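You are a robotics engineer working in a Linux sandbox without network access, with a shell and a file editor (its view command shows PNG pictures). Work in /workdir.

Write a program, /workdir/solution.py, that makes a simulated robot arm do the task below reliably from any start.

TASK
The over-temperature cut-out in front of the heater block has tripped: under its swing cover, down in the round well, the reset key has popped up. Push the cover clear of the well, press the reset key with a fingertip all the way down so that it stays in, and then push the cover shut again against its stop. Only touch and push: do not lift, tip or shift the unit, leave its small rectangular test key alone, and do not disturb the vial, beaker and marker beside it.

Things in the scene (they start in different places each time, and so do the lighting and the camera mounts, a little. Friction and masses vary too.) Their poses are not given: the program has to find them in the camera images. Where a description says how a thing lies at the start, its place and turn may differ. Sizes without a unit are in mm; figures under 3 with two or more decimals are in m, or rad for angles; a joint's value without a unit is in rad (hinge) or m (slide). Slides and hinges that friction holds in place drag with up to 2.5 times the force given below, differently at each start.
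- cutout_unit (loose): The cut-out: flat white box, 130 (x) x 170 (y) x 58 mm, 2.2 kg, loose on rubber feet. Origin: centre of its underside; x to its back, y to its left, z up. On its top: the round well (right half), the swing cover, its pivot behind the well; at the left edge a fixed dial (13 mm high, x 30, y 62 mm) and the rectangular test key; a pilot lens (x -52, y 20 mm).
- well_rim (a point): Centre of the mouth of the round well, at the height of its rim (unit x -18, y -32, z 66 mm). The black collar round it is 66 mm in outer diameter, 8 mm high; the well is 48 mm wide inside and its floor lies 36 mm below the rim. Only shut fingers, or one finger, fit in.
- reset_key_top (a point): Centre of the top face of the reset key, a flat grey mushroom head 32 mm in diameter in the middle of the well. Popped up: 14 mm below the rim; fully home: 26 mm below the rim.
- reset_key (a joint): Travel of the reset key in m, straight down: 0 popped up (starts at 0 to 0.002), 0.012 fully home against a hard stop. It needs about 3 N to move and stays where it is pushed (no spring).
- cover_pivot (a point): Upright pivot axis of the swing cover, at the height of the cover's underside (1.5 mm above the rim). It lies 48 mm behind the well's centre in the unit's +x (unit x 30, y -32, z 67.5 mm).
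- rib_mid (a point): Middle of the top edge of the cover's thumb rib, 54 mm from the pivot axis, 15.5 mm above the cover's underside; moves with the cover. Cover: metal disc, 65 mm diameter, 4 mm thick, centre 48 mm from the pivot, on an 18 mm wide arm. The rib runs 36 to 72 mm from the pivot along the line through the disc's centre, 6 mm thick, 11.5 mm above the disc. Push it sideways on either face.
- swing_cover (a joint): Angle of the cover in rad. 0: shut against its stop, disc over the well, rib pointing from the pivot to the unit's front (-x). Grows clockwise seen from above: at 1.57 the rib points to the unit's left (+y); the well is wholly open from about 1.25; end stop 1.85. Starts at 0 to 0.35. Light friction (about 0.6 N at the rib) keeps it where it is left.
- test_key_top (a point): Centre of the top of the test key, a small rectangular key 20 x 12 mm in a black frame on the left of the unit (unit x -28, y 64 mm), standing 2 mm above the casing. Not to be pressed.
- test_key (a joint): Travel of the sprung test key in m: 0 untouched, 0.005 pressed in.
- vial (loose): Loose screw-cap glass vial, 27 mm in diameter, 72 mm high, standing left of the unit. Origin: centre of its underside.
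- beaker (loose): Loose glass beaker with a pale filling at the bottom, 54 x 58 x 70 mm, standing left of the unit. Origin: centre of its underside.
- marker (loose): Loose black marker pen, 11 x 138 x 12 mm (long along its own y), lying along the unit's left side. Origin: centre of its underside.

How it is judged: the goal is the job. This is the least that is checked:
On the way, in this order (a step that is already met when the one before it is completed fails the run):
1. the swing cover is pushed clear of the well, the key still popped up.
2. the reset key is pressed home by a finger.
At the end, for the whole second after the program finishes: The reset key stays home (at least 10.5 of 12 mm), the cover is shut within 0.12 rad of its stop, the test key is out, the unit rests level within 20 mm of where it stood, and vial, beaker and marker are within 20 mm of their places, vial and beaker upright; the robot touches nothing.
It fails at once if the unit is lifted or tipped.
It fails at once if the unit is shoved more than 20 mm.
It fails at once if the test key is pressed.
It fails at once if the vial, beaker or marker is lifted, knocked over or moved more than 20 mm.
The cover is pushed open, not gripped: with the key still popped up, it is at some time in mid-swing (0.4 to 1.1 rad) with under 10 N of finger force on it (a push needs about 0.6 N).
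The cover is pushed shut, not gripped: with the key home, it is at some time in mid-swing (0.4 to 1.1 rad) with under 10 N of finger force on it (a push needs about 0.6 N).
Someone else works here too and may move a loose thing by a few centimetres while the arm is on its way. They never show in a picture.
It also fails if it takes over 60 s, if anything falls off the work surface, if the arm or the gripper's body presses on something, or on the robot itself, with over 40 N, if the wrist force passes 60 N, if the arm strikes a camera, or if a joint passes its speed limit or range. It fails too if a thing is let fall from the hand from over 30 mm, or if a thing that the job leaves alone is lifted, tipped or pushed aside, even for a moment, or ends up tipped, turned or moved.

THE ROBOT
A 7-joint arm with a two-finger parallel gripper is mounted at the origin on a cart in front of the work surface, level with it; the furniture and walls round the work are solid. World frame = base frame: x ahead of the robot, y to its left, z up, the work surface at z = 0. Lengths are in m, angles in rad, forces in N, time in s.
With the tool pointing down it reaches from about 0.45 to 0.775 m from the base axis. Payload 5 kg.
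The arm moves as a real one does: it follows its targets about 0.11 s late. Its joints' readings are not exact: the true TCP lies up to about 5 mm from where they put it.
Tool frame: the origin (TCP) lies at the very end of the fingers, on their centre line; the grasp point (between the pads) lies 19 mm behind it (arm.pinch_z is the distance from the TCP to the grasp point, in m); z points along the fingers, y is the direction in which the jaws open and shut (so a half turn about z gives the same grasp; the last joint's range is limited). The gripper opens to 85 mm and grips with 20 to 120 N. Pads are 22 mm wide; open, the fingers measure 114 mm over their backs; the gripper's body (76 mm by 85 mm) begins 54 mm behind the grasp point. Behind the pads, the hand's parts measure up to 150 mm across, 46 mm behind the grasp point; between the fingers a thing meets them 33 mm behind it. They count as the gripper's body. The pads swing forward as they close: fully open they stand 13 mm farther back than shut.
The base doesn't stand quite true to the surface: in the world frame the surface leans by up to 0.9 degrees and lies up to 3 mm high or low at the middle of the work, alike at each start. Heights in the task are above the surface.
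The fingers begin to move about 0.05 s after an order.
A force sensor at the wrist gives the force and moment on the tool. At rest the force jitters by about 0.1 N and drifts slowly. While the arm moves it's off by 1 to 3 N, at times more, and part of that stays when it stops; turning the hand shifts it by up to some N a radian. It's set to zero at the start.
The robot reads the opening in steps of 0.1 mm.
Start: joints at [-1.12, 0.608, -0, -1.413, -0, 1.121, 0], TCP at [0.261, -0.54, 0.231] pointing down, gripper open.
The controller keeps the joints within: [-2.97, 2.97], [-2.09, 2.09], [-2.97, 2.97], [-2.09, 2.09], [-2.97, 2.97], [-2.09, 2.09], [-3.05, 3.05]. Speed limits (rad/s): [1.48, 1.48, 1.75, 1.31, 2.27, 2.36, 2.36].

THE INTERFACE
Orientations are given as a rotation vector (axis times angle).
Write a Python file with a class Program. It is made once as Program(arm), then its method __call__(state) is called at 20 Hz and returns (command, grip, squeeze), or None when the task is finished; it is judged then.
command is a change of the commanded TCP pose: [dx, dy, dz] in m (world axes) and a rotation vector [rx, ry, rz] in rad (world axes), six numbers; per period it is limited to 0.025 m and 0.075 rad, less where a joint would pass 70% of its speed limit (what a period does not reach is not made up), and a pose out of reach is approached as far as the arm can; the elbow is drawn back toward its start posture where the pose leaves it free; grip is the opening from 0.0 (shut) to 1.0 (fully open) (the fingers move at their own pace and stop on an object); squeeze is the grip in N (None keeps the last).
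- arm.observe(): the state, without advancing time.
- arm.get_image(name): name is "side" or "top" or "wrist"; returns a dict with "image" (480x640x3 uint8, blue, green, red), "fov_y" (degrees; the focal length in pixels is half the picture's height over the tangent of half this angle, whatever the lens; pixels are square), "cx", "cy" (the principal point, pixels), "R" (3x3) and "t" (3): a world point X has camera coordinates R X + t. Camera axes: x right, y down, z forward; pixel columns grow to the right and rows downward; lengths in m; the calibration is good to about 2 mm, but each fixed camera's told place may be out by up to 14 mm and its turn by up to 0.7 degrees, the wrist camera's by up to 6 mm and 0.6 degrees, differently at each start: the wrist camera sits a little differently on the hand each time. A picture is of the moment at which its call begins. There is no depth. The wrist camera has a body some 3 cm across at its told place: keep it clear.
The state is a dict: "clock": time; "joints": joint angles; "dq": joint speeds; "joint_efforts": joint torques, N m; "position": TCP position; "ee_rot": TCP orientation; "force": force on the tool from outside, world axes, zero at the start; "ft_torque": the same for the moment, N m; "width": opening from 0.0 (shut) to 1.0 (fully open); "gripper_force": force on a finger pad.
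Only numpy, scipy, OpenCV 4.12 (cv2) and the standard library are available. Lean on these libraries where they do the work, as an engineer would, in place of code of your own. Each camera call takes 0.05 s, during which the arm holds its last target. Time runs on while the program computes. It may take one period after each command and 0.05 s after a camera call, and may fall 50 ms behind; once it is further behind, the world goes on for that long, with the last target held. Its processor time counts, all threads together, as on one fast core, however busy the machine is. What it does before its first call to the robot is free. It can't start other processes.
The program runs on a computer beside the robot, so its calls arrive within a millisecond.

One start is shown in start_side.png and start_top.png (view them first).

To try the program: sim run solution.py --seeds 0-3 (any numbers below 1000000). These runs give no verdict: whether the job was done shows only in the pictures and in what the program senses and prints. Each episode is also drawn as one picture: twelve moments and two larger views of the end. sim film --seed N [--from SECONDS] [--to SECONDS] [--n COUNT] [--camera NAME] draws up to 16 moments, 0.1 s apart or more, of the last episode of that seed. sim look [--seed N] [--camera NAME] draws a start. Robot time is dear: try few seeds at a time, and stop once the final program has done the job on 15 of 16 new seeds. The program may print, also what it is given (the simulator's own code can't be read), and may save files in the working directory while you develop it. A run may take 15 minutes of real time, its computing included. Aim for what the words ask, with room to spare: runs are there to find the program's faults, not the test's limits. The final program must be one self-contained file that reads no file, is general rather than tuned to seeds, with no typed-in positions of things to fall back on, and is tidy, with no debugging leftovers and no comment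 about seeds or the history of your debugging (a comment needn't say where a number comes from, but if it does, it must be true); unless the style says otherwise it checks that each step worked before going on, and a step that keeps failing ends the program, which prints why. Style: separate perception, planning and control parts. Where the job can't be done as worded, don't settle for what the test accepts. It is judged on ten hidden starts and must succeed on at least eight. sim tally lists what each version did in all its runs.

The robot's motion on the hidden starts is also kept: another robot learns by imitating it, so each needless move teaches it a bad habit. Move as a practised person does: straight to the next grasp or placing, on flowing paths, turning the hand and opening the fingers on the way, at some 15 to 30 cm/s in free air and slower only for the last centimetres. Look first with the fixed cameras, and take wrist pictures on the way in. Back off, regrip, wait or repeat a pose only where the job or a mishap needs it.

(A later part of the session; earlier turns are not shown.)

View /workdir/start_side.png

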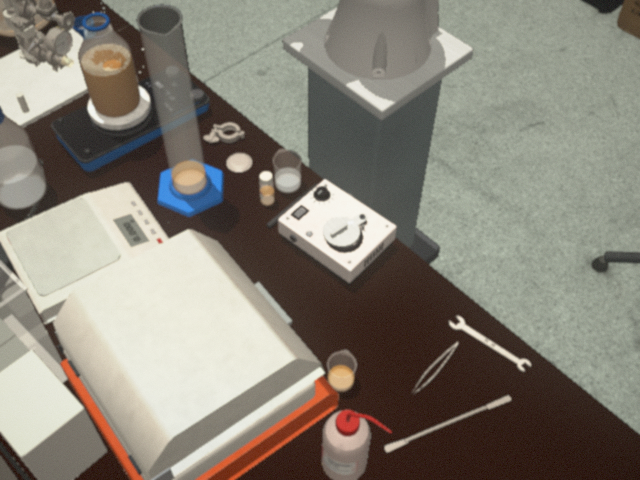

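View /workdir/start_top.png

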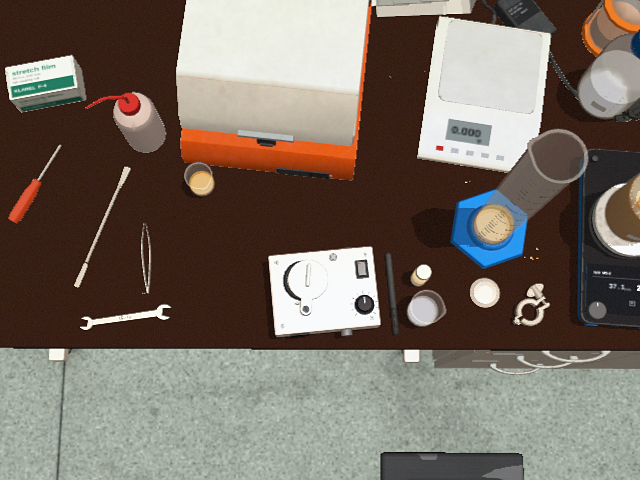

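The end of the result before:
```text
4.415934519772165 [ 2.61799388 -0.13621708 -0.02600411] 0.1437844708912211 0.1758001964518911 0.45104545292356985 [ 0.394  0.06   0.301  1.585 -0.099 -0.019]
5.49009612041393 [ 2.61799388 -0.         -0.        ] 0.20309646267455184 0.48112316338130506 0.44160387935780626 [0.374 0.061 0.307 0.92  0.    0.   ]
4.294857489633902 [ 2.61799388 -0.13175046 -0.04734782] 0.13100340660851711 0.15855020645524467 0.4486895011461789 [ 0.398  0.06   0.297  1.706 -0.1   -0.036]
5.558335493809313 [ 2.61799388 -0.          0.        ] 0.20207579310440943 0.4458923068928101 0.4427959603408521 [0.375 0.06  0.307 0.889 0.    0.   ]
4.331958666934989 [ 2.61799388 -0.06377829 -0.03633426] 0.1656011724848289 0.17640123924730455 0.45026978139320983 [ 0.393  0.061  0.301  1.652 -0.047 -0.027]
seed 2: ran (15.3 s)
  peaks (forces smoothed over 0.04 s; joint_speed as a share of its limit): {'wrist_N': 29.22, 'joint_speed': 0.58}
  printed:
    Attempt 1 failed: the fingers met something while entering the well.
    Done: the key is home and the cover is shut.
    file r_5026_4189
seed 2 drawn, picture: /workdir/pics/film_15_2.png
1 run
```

```bash
cd /workdir; cat > lg.py <<'E'
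import pickle,sys,numpy as np,cv2
np.set_printoptions(suppress=True,linewidth=200)
log,pics=pickle.load(open('data/%s.pkl'%sys.argv[1],'rb'))
t0=float(sys.argv[2]) if len(sys.argv)>2 else 0; t1=float(sys.argv[3]) if len(sys.argv)>3 else 99
for l in log:
    s=l['st']
    if t0<=s['clock']<=t1:
        print('%.2f'%s['clock'],l['step'][:6],(l['R'].T@(s['position']-l['t'])*1e3).round(1),(l['R'].T@(l['hand'][:3]-l['t'])*1e3).round(1),(l['R'].T@s['force']).round(1),round(s['gripper_force'],1),*(['PIC',l['ok'],((l['R']@[-.018,-.032,.066]+l['t'])*1e3).round(1),l['cover']] if l['pic'] else []))
ims=[d['image'] for n,s,d in pics[2:]]
while len(ims)%3: ims.append(ims[0]*0)
cv2.imwrite('z.png',np.vstack([np.hstack(ims[i:i+3]) for i in range(0,len(ims),3)]))
E
python3 lg.py r_5026_4189 3.8
```

View /workdir/z.png

```text
3.80 approa [ 75.6 -47.5 285.3] [ 44.4 -68.9 264.9] [ 0.4 -3.   2.8] 0.0
3.85 approa [ 65.6 -56.  279.8] [ 33.8 -71.3 255.7] [ 2.1 -2.5  3.7] 0.0
3.90 approa [ 53.9 -62.1 270.9] [ 22.8 -71.4 244.2] [ 1.  -3.5  2.2] 0.0 PIC True [494.3 459.3  65.3] None
4.00 approa [ 36.9 -69.  257.2] [ 11.7 -70.3 230.9] [-0.5 -1.8 -0. ] 0.0
4.05 approa [ 30.3 -70.5 251.5] [  2.4 -67.9 217.5] [1.2 0.6 1.7] 0.0
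4.10 approa [ 21.6 -70.9 242.7] [ -5.  -65.  204.4] [ 1.6 -1.   2.2] 0.0
4.15 approa [ 12.2 -69.9 231.1] [-10.  -62.8 193.6] [ 1.6 -2.4  1.4] 0.0
4.20 approa [  2.1 -68.8 221.1] [-14.6 -61.8 186. ] [-0.5 -1.4  0.2] 0.0 PIC True [493.5 457.3  62.7] None
4.30 approa [ -8.6 -64.8 201. ] [-17.9 -59.7 173.7] [-0.7 -0.1 -0.8] 0.0
4.35 approa [-11.7 -63.6 194.2] [-20.2 -58.3 162.1] [ 1.5 -1.3  1.9] 0.0
4.40 approa [-14.8 -62.  185. ] [-21.9 -57.3 151.5] [ 1.6 -0.9  1.1] 0.0
4.45 approa [-17.6 -60.2 174.2] [-22.8 -56.6 143.1] [-0.3 -1.2  0. ] 0.0
4.50 approa [-19.8 -58.7 163.2] [-23.5 -56.2 136. ] [ 1.3 -2.2  1. ] 0.0
4.55 approa [-21.4 -57.6 153.2] [-24.  -55.9 129.3] [ 0.3 -0.7 -1.6] 0.0
4.60 approa [-23.9 -56.8 144.5] [-25.3 -55.6 123. ] [ 0.2  0.1 -0.2] 0.0 PIC True [492.1 456.5  62.8] None
4.70 approa [-24.9 -56.  132.1] [-25.3 -55.4 115.5] [0.9 0.4 0.5] 0.0
4.75 approa [-25.3 -55.9 128. ] [-25.3 -55.3 108.6] [ 0.2 -0.2  1.6] 0.0
4.80 approa [-25.4 -55.8 122.4] [-25.3 -55.3 102.3] [-0.1 -0.7  0.4] 0.0
4.85 approa [-25.4 -55.6 115.8] [-25.2 -55.3  97.3] [ 0.3 -1.  -0.5] 0.0
4.90 approa [-25.4 -55.5 109.3] [-25.2 -55.3  93.1] [ 1.  -0.  -0.6] 0.0
4.95 approa [-25.3 -55.4 103.3] [-25.1 -55.3  89.2] [ 0.9 -0.3 -1.3] 0.0
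5.00 approa [-25.2 -55.4  98.2] [-25.1 -55.3  85.5] [ 1.5 -0.5 -2.5] 0.0
5.05 approa [-25.1 -55.3  93.7] [-25.1 -55.3  82. ] [ 1.5 -0.7 -0.7] 0.0
5.10 approa [-25.1 -55.3  89.6] [-25.1 -55.3  79.1] [ 0.5  0.6 -1.3] 0.0
5.15 approa [-25.1 -55.4  85.9] [-25.  -55.3  77. ] [ 1.6  0.  -0.5] 0.0
5.20 approa [-25.1 -55.4  82.5] [-25.  -55.3  75.9] [ 0.8 -0.3 -1.2] 0.0
5.25 approa [-25.  -55.4  79.7] [-25.  -55.3  75.6] [ 0.4 -0.5 -0.5] 0.0
5.30 approa [-25.  -55.4  77.7] [-25.  -55.3  75.5] [ 0.9 -0.8 -1.2] 0.0
5.35 open_c [-25.  -55.4  76.5] [-25.  -54.8  75.5] [ 1.1 -0.5  2.2] 1.4
5.40 open_c [-25.  -55.4  76. ] [-25.  -53.3  75.5] [ 1.8 -0.7  6.1] 3.0
5.45 open_c [-25.1 -55.2  75.9] [-25.2 -50.4  75.5] [ 2.3 -1.6  7.4] 3.6
5.50 open_c [-25.1 -54.6  75.9] [-25.7 -46.4  75.5] [ 2.2 -2.6  7.7] 3.8
5.55 open_c [-25.3 -52.9  75.9] [-26.3 -42.   75.5] [ 0.6 -3.1  7.6] 3.7
5.60 open_c [-25.7 -50.2  75.9] [-26.9 -37.5  75.5] [-1.1 -3.6  7.4] 3.5
5.65 open_c [-26.2 -46.6  75.9] [-27.2 -33.   75.5] [-0.9 -2.7  6.3] 3.3
5.70 open_c [-26.7 -42.4  75.9] [-27.2 -28.6  75.5] [ 0.1 -1.6  6.5] 3.2
5.75 open_c [-26.9 -38.   75.8] [-26.7 -24.1  75.5] [ 2.7 -1.3  6.1] 3.0
5.80 open_c [-27.  -33.6  75.7] [-26.  -19.7  75.5] [ 4.7 -2.2  5.6] 2.9
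5.85 open_c [-26.8 -29.2  75.7] [-24.8 -15.4  75.5] [ 5.9 -2.1  5.7] 2.7
5.90 open_c [-26.4 -24.7  75.6] [-23.3 -11.2  75.5] [ 4.1 -2.   4.6] 2.2
5.95 open_c [-25.7 -20.3  75.6] [-21.4  -7.1  75.5] [ 1.1 -2.   1.9] 1.0
6.00 open_c [-24.7 -16.   75.6] [-19.2  -3.2  75.5] [ 1.1 -1.5  1.2] 0.7
6.05 open_c [-23.2 -11.7  75.6] [-16.7   0.6  75.5] [ 1.3 -2.5  2.1] 0.6
6.10 open_c [-21.4  -7.7  75.6] [-14.    4.1  75.5] [ 0.5 -2.1  0.7] 0.7
6.15 open_c [-19.3  -3.7  75.6] [-11.    7.5  75.5] [-0.3 -2.5  0.7] 0.6
6.20 open_c [-16.8  -0.   75.6] [-7.8 10.6 75.5] [-0.7 -1.9  0.3] 0.6
6.25 open_c [-14.1   3.5  75.6] [-4.4 13.6 75.5] [ 0.5 -1.   1. ] 0.6
6.30 open_c [-11.2   6.9  75.6] [-0.8 16.2 75.5] [-0.7 -0.9  0.8] 0.6
6.35 open_c [-8.1 10.1 75.6] [ 2.8 18.4 75.5] [-0.6 -3.   1.1] 0.7
6.40 open_c [-4.7 13.  75.6] [ 5.7 20.  75.5] [ 0.5 -1.5  0.7] 0.7
6.45 open_c [-1.2 15.6 75.6] [ 7.5 20.9 75.5] [-0.4 -1.1  1.7] 0.7
6.50 open_c [ 2.1 17.7 75.6] [ 8.1 21.2 75.5] [ 0.7 -0.7  1.3] 0.7
6.55 open_c [ 4.7 19.2 75.7] [ 8.2 21.2 75.5] [-2.5 -1.6  4.2] 2.2
6.60 press_ [ 5.9 20.1 73.9] [ 7.7 20.7 73.6] [-2.9 -2.2  5.5] 2.8 PIC True [492.1 456.5  65.3] 1.8599999999999999
6.70 press_ [ 7.  20.7 74.1] [ 6.8 18.9 73.7] [-4.3 -2.4  5.9] 3.1
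6.75 press_ [ 7.  20.6 74.1] [ 5.1 15.3 73.8] [-5.  -0.8  6.1] 3.1
6.80 press_ [ 6.7 20.1 74.1] [ 2.7 10.4 74. ] [-2.5  6.1  6.9] 3.6
6.85 withdr [ 5.9 18.5 74. ] [ 2.7 10.4 75. ] [-0.3  8.8  8.3] 4.0
6.90 withdr [ 4.4 15.4 74.2] [ 2.7 10.4 78.3] [-0.7  5.7  7. ] 3.4
6.95 withdr [ 3.4 12.6 74.6] [ 2.7 10.4 84.8] [ 0.1 -1.3 -0.4] 0.1
7.00 withdr [ 3.1 11.1 76.1] [ 2.6 10.4 93.5] [ 0.3 -0.6 -1.9] 0.0
7.05 withdr [ 3.  10.6 79.7] [  2.5  10.4 103.2] [ 0.5 -1.2 -2.3] 0.0
7.10 withdr [ 2.9 10.5 85.8] [  2.5  10.3 113. ] [ 0.5 -0.6 -1.1] 0.0
7.15 withdr [ 2.7 10.4 93.8] [  2.4  10.3 122.7] [-0.6  0.5 -0.1] 0.0
7.20 withdr [  2.6  10.4 102.9] [  2.3  10.3 132.3] [ 0.6 -0.  -0.4] 0.0
7.25 withdr [  2.4  10.3 112.4] [  2.3  10.3 140.8] [ 1.4 -0.1  0.9] 0.0
7.30 withdr [  2.3  10.3 122. ] [  2.2  10.3 146.6] [0.3 0.1 1.3] 0.0
7.35 withdr [  2.2  10.2 131.2] [  2.2  10.3 149.4] [ 1.8 -1.4  1. ] 0.0
7.40 withdr [  2.   10.2 139. ] [  2.2  10.3 150. ] [ 1.  -0.6  1.7] 0.0
7.45 press_ [  2.7  10.2 143. ] [  2.7   9.8 148.2] [0.8 0.1 2. ] 0.0 PIC True [492.5 457.1  67. ] 1.77
7.55 press_ [  2.7  10.2 147.6] [  1.9   8.1 147.4] [0.9 0.  0.9] 0.0
7.60 press_ [  2.7  10.  148. ] [  0.2   4.8 145.9] [1.2 0.3 0.7] 0.0
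7.65 press_ [  2.3   9.2 147.9] [ -2.    0.3 143.7] [1.7 0.9 0.6] 0.0
7.70 press_ [  1.3   7.3 147. ] [ -4.4  -4.6 141.4] [1.2 0.7 0.2] 0.0
7.75 press_ [ -0.2   4.2 145.6] [ -6.9  -9.5 139.1] [ 1.2  0.7 -0.4] 0.0
7.80 press_ [ -2.3   0.2 143.7] [ -9.3 -14.5 136.7] [ 1.6 -0.1  0.8] 0.0
7.85 press_ [ -4.5  -4.5 141.5] [-11.8 -19.4 134.4] [ 2.6  0.4 -0.1] 0.0
7.90 press_ [ -6.8  -9.3 139.2] [-14.1 -24.2 132. ] [2.7 0.2 0.2] 0.0
7.95 press_ [ -9.3 -14.2 136.9] [-16.1 -28.2 129.4] [ 1.9 -0.3  0.1] 0.0
8.00 press_ [-11.7 -19.  134.5] [-17.4 -30.8 126.5] [ 0.7 -0.7  1.1] 0.0
8.05 press_ [-13.9 -23.6 132.2] [-17.9 -31.8 123.3] [ 0.1 -1.7  1.2] 0.0
8.10 press_ [-15.7 -27.3 129.5] [-18.  -32.  119.8] [-0.3 -0.8  1.9] 0.0
8.15 press_ [-16.9 -29.8 126.5] [-18.  -32.  116.3] [ 0.6 -0.6  0.8] 0.0
8.20 press_ [-17.5 -31.2 123.3] [-18.  -32.  112.8] [ 0.5 -0.7  0.4] 0.0
8.25 press_ [-17.8 -31.8 120. ] [-18.  -32.  109.3] [ 0.4 -1.   0.1] 0.0
8.30 press_ [-17.9 -32.  116.5] [-18.  -32.  105.8] [ 0.7 -1.1  0.2] 0.0
8.35 press_ [-18. -32. 113.] [-18.  -32.  102.3] [ 0.6 -0.7  0.2] 0.0
8.40 press_ [-18.  -32.1 109.6] [-18.  -32.   98.8] [ 0.2 -0.2  0. ] 0.0
8.45 press_ [-18.  -32.1 106.1] [-18.  -32.   95.3] [ 0.2  0.9 -0.3] 0.0
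8.50 press_ [-18.  -32.1 102.6] [-18.  -32.   91.8] [ 0.9  0.6 -0.1] 0.0
8.55 press_ [-18.  -32.1  99.1] [-18.  -32.   88.3] [ 0.2 -0.4 -0.4] 0.0
8.60 press_ [-18.  -32.1  95.6] [-18.  -32.   84.8] [ 0.2  0.  -0.7] 0.0
8.65 press_ [-18.  -32.1  92.1] [-18.  -32.   81.3] [0.7 0.1 0.2] 0.0
8.70 press_ [-18.  -32.1  88.6] [-18.  -32.   77.8] [ 0.6 -0.1 -0.2] 0.0
8.75 press_ [-18.  -32.1  85.1] [-18.  -32.   74.3] [ 0.   0.1 -0.8] 0.0
8.80 press_ [-18.  -32.1  81.6] [-18.  -32.   70.8] [0.6 0.1 0.8] 0.0
8.85 press_ [-18.  -32.1  78.1] [-18.  -32.   67.3] [ 1.2 -0.5  0.6] 0.0
8.90 press_ [-18.  -32.1  74.6] [-18.  -32.   63.9] [ 0.4 -0.5  0.3] 0.0
8.95 press_ [-18.  -32.1  71.1] [-18.  -32.   60.6] [ 1.4 -0.7 -0.4] 0.0
9.00 press_ [-18.  -32.1  67.6] [-18.  -32.   57.8] [ 1.7 -0.9  0.3] 0.0
9.05 press_ [-18.  -32.1  64.2] [-18.  -32.   55.6] [ 1.1 -0.1  0.2] 0.0
9.10 press_ [-18.  -32.1  61. ] [-18.  -32.   53.9] [ 1.1 -0.3 -0.1] 0.0
9.15 press_ [-18.  -32.1  58.3] [-18.  -32.   52.4] [ 0.8  0.7 -0.7] 0.0
9.20 press_ [-18.  -32.1  56.1] [-18.  -32.   50.9] [ 0.4 -0.4 -1.2] 0.0
9.25 press_ [-18.  -32.1  54.2] [-18.  -32.   49.4] [ 0.4 -0.5 -0.4] 0.0
9.30 press_ [-18.  -32.1  52.6] [-18.  -32.   47.9] [ 0.6 -0.  -0. ] 0.0
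9.35 press_ [-18.  -32.1  51.2] [-18.  -32.   46.4] [2.5 0.1 8.2] 3.7
9.40 press_ [-18.  -32.1  49.7] [-18. -32.  45.] [ 3.3 -0.   7.9] 3.7
9.45 press_ [-18.  -32.1  48.3] [-18.  -32.   43.7] [3.3 0.4 7.8] 3.7
9.50 press_ [-18.  -32.1  46.8] [-18.  -32.   42.7] [3.9 0.7 7.2] 3.7
9.55 press_ [-18.  -32.1  45.4] [-18. -32.  42.] [3.5 0.4 7.1] 3.7
9.60 press_ [-18.  -32.1  44.2] [-18.  -32.   41.4] [3.7 0.7 7. ] 3.6
9.65 press_ [-18.  -32.1  43.2] [-18.  -32.   40.8] [3.3 0.7 7.6] 3.6
9.70 press_ [-18.  -32.1  42.4] [-18.  -32.   40.2] [3.5 0.6 7.5] 3.6
9.75 press_ [-18.  -32.1  41.7] [-18.  -32.   39.6] [3.6 0.5 7.3] 3.6
9.80 shut_c [-18.  -32.1  41.1] [-18.  -32.   40.4] [ 6.6  1.  21.7] 10.7
9.85 shut_c [-18.1 -32.1  41. ] [-18.  -32.   42.9] [10.3  1.9 31.7] 15.9
9.90 shut_c [-18.  -32.1  41.1] [-18.  -32.   47.9] [ 8.8  1.6 21.2] 10.6
9.95 shut_c [-18.  -32.1  41.7] [-18.  -32.   54.6] [ 1.1 -0.3 -2.2] 0.0
10.00 shut_c [-17.9 -32.   44.1] [-18.  -32.   62.1] [ 1.4 -0.9 -1.1] 0.0
10.05 shut_c [-17.8 -32.   48.7] [-17.9 -31.9  69.5] [ 0.6 -0.5 -0.4] 0.0
10.10 shut_c [-17.9 -32.   54.9] [-17.3 -31.1  76.1] [ 0.5  0.6 -1.1] 0.0
10.15 shut_c [-17.9 -32.   61.8] [-15.5 -28.7  81.1] [ 1.  -0.8 -0.5] 0.0
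10.20 shut_c [-17.8 -31.6  68.7] [-12.3 -24.4  84.1] [ 1.2 -0.4  0.7] 0.0
10.25 shut_c [-16.9 -30.5  74.9] [ -8.2 -18.9  85.7] [ 0.5 -0.5  1.6] 0.0
10.30 shut_c [-15.  -28.   79.7] [ -3.8 -13.   87. ] [-0.7 -0.9  0.6] 0.0
10.35 shut_c [-12.  -24.   82.9] [ 0.7 -7.1 88.2] [ 0.2 -1.1  0.6] 0.0
10.40 shut_c [ -8.3 -18.9  85.1] [ 5.1 -1.1 89.5] [ 1.  -1.2  0.2] 0.0
10.45 shut_c [ -4.1 -13.3  86.7] [ 9.5  4.8 90.7] [ 0.8 -0.8  0.1] 0.0
10.50 shut_c [ 0.3 -7.5 88.1] [13.9 10.7 92. ] [ 0.9 -0.8  0.6] 0.0
10.55 shut_c [ 4.7 -1.6 89.4] [18.5 16.3 93.2] [ 0.1 -0.6 -0.5] 0.0
10.60 shut_c [ 9.1  4.3 90.6] [23.6 20.6 94.1] [ 0.6 -0.5 -0.2] 0.0
10.65 shut_c [13.6 10.1 91.9] [29.5 22.7 94.7] [-0.6  0.1 -0.9] 0.0
10.70 shut_c [18.3 15.3 93. ] [36.3 22.6 95. ] [-1.1 -0.4  0.1] 0.0
10.75 shut_c [23.5 19.2 93.9] [43.6 21.4 95. ] [-0.6  1.2  0.1] 0.0
10.80 shut_c [29.5 21.3 94.5] [50.9 19.9 95. ] [0.6 1.3 0.8] 0.0
10.85 shut_c [36.1 21.6 94.8] [57.5 18.6 94.5] [1.  1.  0.5] 0.0
10.90 shut_c [43.1 20.9 94.9] [62.4 17.6 93.1] [0.9 0.3 1.8] 0.0
10.95 shut_c [50.  19.8 94.8] [65.  17.  90.1] [1.3 0.2 0.9] 0.0
11.00 shut_c [56.1 18.6 94.1] [65.8 16.9 86.1] [ 2.2 -0.5  0.8] 0.0
11.05 shut_c [60.6 17.7 92.4] [65.6 16.9 81.8] [ 2.1 -1.4  2.1] 0.0
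11.10 shut_c [63.4 17.1 89.6] [64.5 17.1 78.4] [ 2.9 -1.2  1.1] 0.0
11.15 shut_c [64.6 16.9 86.1] [62.1 17.7 76.4] [ 1.8 -1.3  0. ] 0.0
11.20 shut_c [64.7 16.9 82.4] [58.5 18.7 75.7] [ 1.7 -0.8  0.1] 0.0
11.25 shut_c [63.7 17.3 79.4] [54.4 20.1 75.6] [ 2.5 -0.8 -0.8] 0.0
11.30 shut_c [61.5 17.8 77.3] [50.2 21.6 75.6] [ 2.  -1.  -0.3] 0.0
11.35 shut_c [58.3 18.8 76.3] [45.9 23.  75.6] [ 2.2 -0.8 -1.1] 0.0
11.40 shut_c [54.5 20.  75.8] [41.6 24.1 75.6] [ 2.7 -1.4  1.2] 0.7
11.45 shut_c [50.4 21.3 75.7] [37.2 24.8 75.6] [ 2.  -1.7  1.3] 0.7
11.50 shut_c [46.2 22.6 75.6] [32.7 25.2 75.6] [ 2.4 -1.6  0.1] 0.7
11.55 shut_c [41.9 23.7 75.6] [28.2 25.1 75.6] [ 2.2 -1.   0.9] 0.6
11.60 shut_c [37.5 24.4 75.5] [23.8 24.7 75.6] [ 2.5 -1.   0.3] 0.6
11.65 shut_c [33.  24.8 75.5] [19.3 24.  75.6] [ 2.4 -0.4  0. ] 0.6
11.70 shut_c [28.6 24.8 75.5] [15.  22.9 75.6] [ 2.1 -1.1  0.4] 0.6
11.75 shut_c [24.1 24.4 75.5] [10.7 21.6 75.6] [ 1.5 -0.8  0.9] 0.6
11.80 shut_c [19.7 23.7 75.5] [ 6.5 19.9 75.6] [ 2.8 -0.9  1.3] 0.6
11.85 shut_c [15.4 22.7 75.5] [ 2.5 18.  75.6] [2.3 0.7 1. ] 0.6
11.90 shut_c [11.1 21.4 75.5] [-1.4 15.8 75.6] [ 2.9 -0.3  1.3] 0.7
11.95 shut_c [ 7.  19.8 75.5] [-5.1 13.2 75.6] [ 2.2 -0.1  2. ] 0.7
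12.00 shut_c [ 2.9 17.9 75.5] [-8.5 10.4 75.6] [2.7 0.5 1.2] 0.7
12.05 shut_c [-0.9 15.7 75.5] [-11.7   7.3  75.6] [2.3 0.3 0.5] 0.7
12.10 shut_c [-4.6 13.2 75.5] [-14.4   4.3  75.6] [ 2.3 -0.2 -0.1] 0.6
12.15 shut_c [-8.1 10.4 75.5] [-16.7   1.4  75.6] [ 1.4 -0.1  0. ] 0.6
12.20 shut_c [-11.2   7.5  75.5] [-18.4  -1.2  75.6] [1.8 1.3 0.6] 0.6
12.25 shut_c [-13.9   4.5  75.5] [-19.7  -3.4  75.6] [ 1.2  0.9 -0.1] 0.6
12.30 shut_c [-16.1   1.7  75.5] [-20.7  -5.2  75.6] [1.5 0.5 0.6] 0.6
12.35 shut_c [-17.9  -0.8  75.5] [-21.5  -6.7  75.6] [1.5 0.2 0.7] 0.6
12.40 shut_c [-19.3  -3.   75.5] [-22.1  -8.   75.6] [ 1.6 -0.3  0.8] 0.5
12.45 shut_c [-20.4  -4.9  75.5] [-22.5  -9.1  75.6] [1.6 0.4 0.5] 0.5
12.50 shut_c [-21.2  -6.4  75.5] [-22.9  -9.9  75.6] [1.8 1.2 0.1] 0.5
12.55 shut_c [-21.9  -7.8  75.5] [-23.2 -10.6  75.6] [1.8 0.9 0. ] 0.5
12.60 shut_c [-22.4  -8.8  75.5] [-23.5 -11.3  75.6] [ 2.2  0.6 -0.1] 0.5
12.65 shut_c [-22.8  -9.7  75.5] [-23.7 -11.9  75.6] [2.  0.7 0.6] 0.5
12.70 shut_c [-23.1 -10.5  75.5] [-23.9 -12.5  75.6] [2.  1.  0.8] 0.5
12.75 shut_c [-23.4 -11.2  75.5] [-24.1 -13.   75.6] [1.4 0.7 0.5] 0.5
12.80 shut_c [-23.6 -11.8  75.5] [-24.3 -13.6  75.6] [1.7 0.3 0.4] 0.5
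12.85 shut_c [-23.8 -12.4  75.5] [-24.5 -14.2  75.6] [1.8 0.2 0.7] 0.5
12.90 shut_c [-24.  -13.   75.5] [-24.7 -14.7  75.6] [2.  0.4 0.2] 0.5
12.95 shut_c [-24.2 -13.5  75.5] [-24.9 -15.3  75.6] [1.8 1.1 0.3] 0.5
13.00 shut_c [-24.4 -14.1  75.5] [-25.  -15.9  75.6] [1.9 0.8 0. ] 0.5
13.05 shut_c [-24.6 -14.7  75.5] [-25.2 -16.5  75.6] [1.5 0.6 0. ] 0.5
13.10 shut_c [-24.8 -15.2  75.5] [-25.4 -17.   75.6] [1.4 0.8 0.1] 0.5
13.15 shut_c [-25.  -15.8  75.5] [-25.5 -17.6  75.6] [1.6 1.  0.2] 0.5
13.20 withdr [-25.1 -16.3  75.5] [-25.5 -17.2  75.8] [3.2 4.  0.1] 2.1
13.25 withdr [-25.1 -16.6  75.5] [-25.5 -16.3  77.3] [4.  6.3 0.9] 3.6
13.30 withdr [-25.2 -16.6  75.5] [-25.5 -15.   81.2] [ 4.3  6.4 -0.3] 3.6
13.35 withdr [-25.1 -16.2  76.1] [-25.6 -14.1  88.2] [ 2.4  3.8 -5.6] 2.1
13.40 withdr [-25.2 -15.7  78.2] [-25.6 -13.8  97.2] [ 0.8  0.3 -2.8] 0.3
13.45 withdr [-25.3 -15.   82.5] [-25.7 -13.8 106.9] [ 1.3 -0.5 -2. ] 0.0
13.50 withdr [-25.4 -14.4  89.1] [-25.7 -13.8 116.6] [ 0.6  0.3 -1.6] 0.0
13.55 withdr [-25.5 -14.   97.3] [-25.8 -13.9 126.4] [ 1.  -0.8 -1.1] 0.0
13.60 withdr [-25.7 -13.9 106.5] [-25.8 -14.  135.7] [ 2.   0.4 -0.7] 0.0
13.65 withdr [-25.8 -13.9 116. ] [-25.9 -14.  143.2] [0.7 0.5 0.8] 0.0
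13.70 withdr [-25.9 -14.  125.5] [-25.9 -14.  147.8] [1.6 0.5 0.4] 0.0
13.75 withdr [-26.  -14.1 134.3] [-25.9 -14.  149.5] [0.8 0.4 0.5] 0.0
13.80 withdr [-26.2 -14.1 141.2] [-25.9 -14.  149.8] [1.2 0.2 2.3] 0.0
13.85 job [-25.9 -14.  146.1] [-25.6 -13.9 150. ] [0.8 0.4 1.5] 0.0 PIC True [492.7 457.1  66.8] 0.0
```

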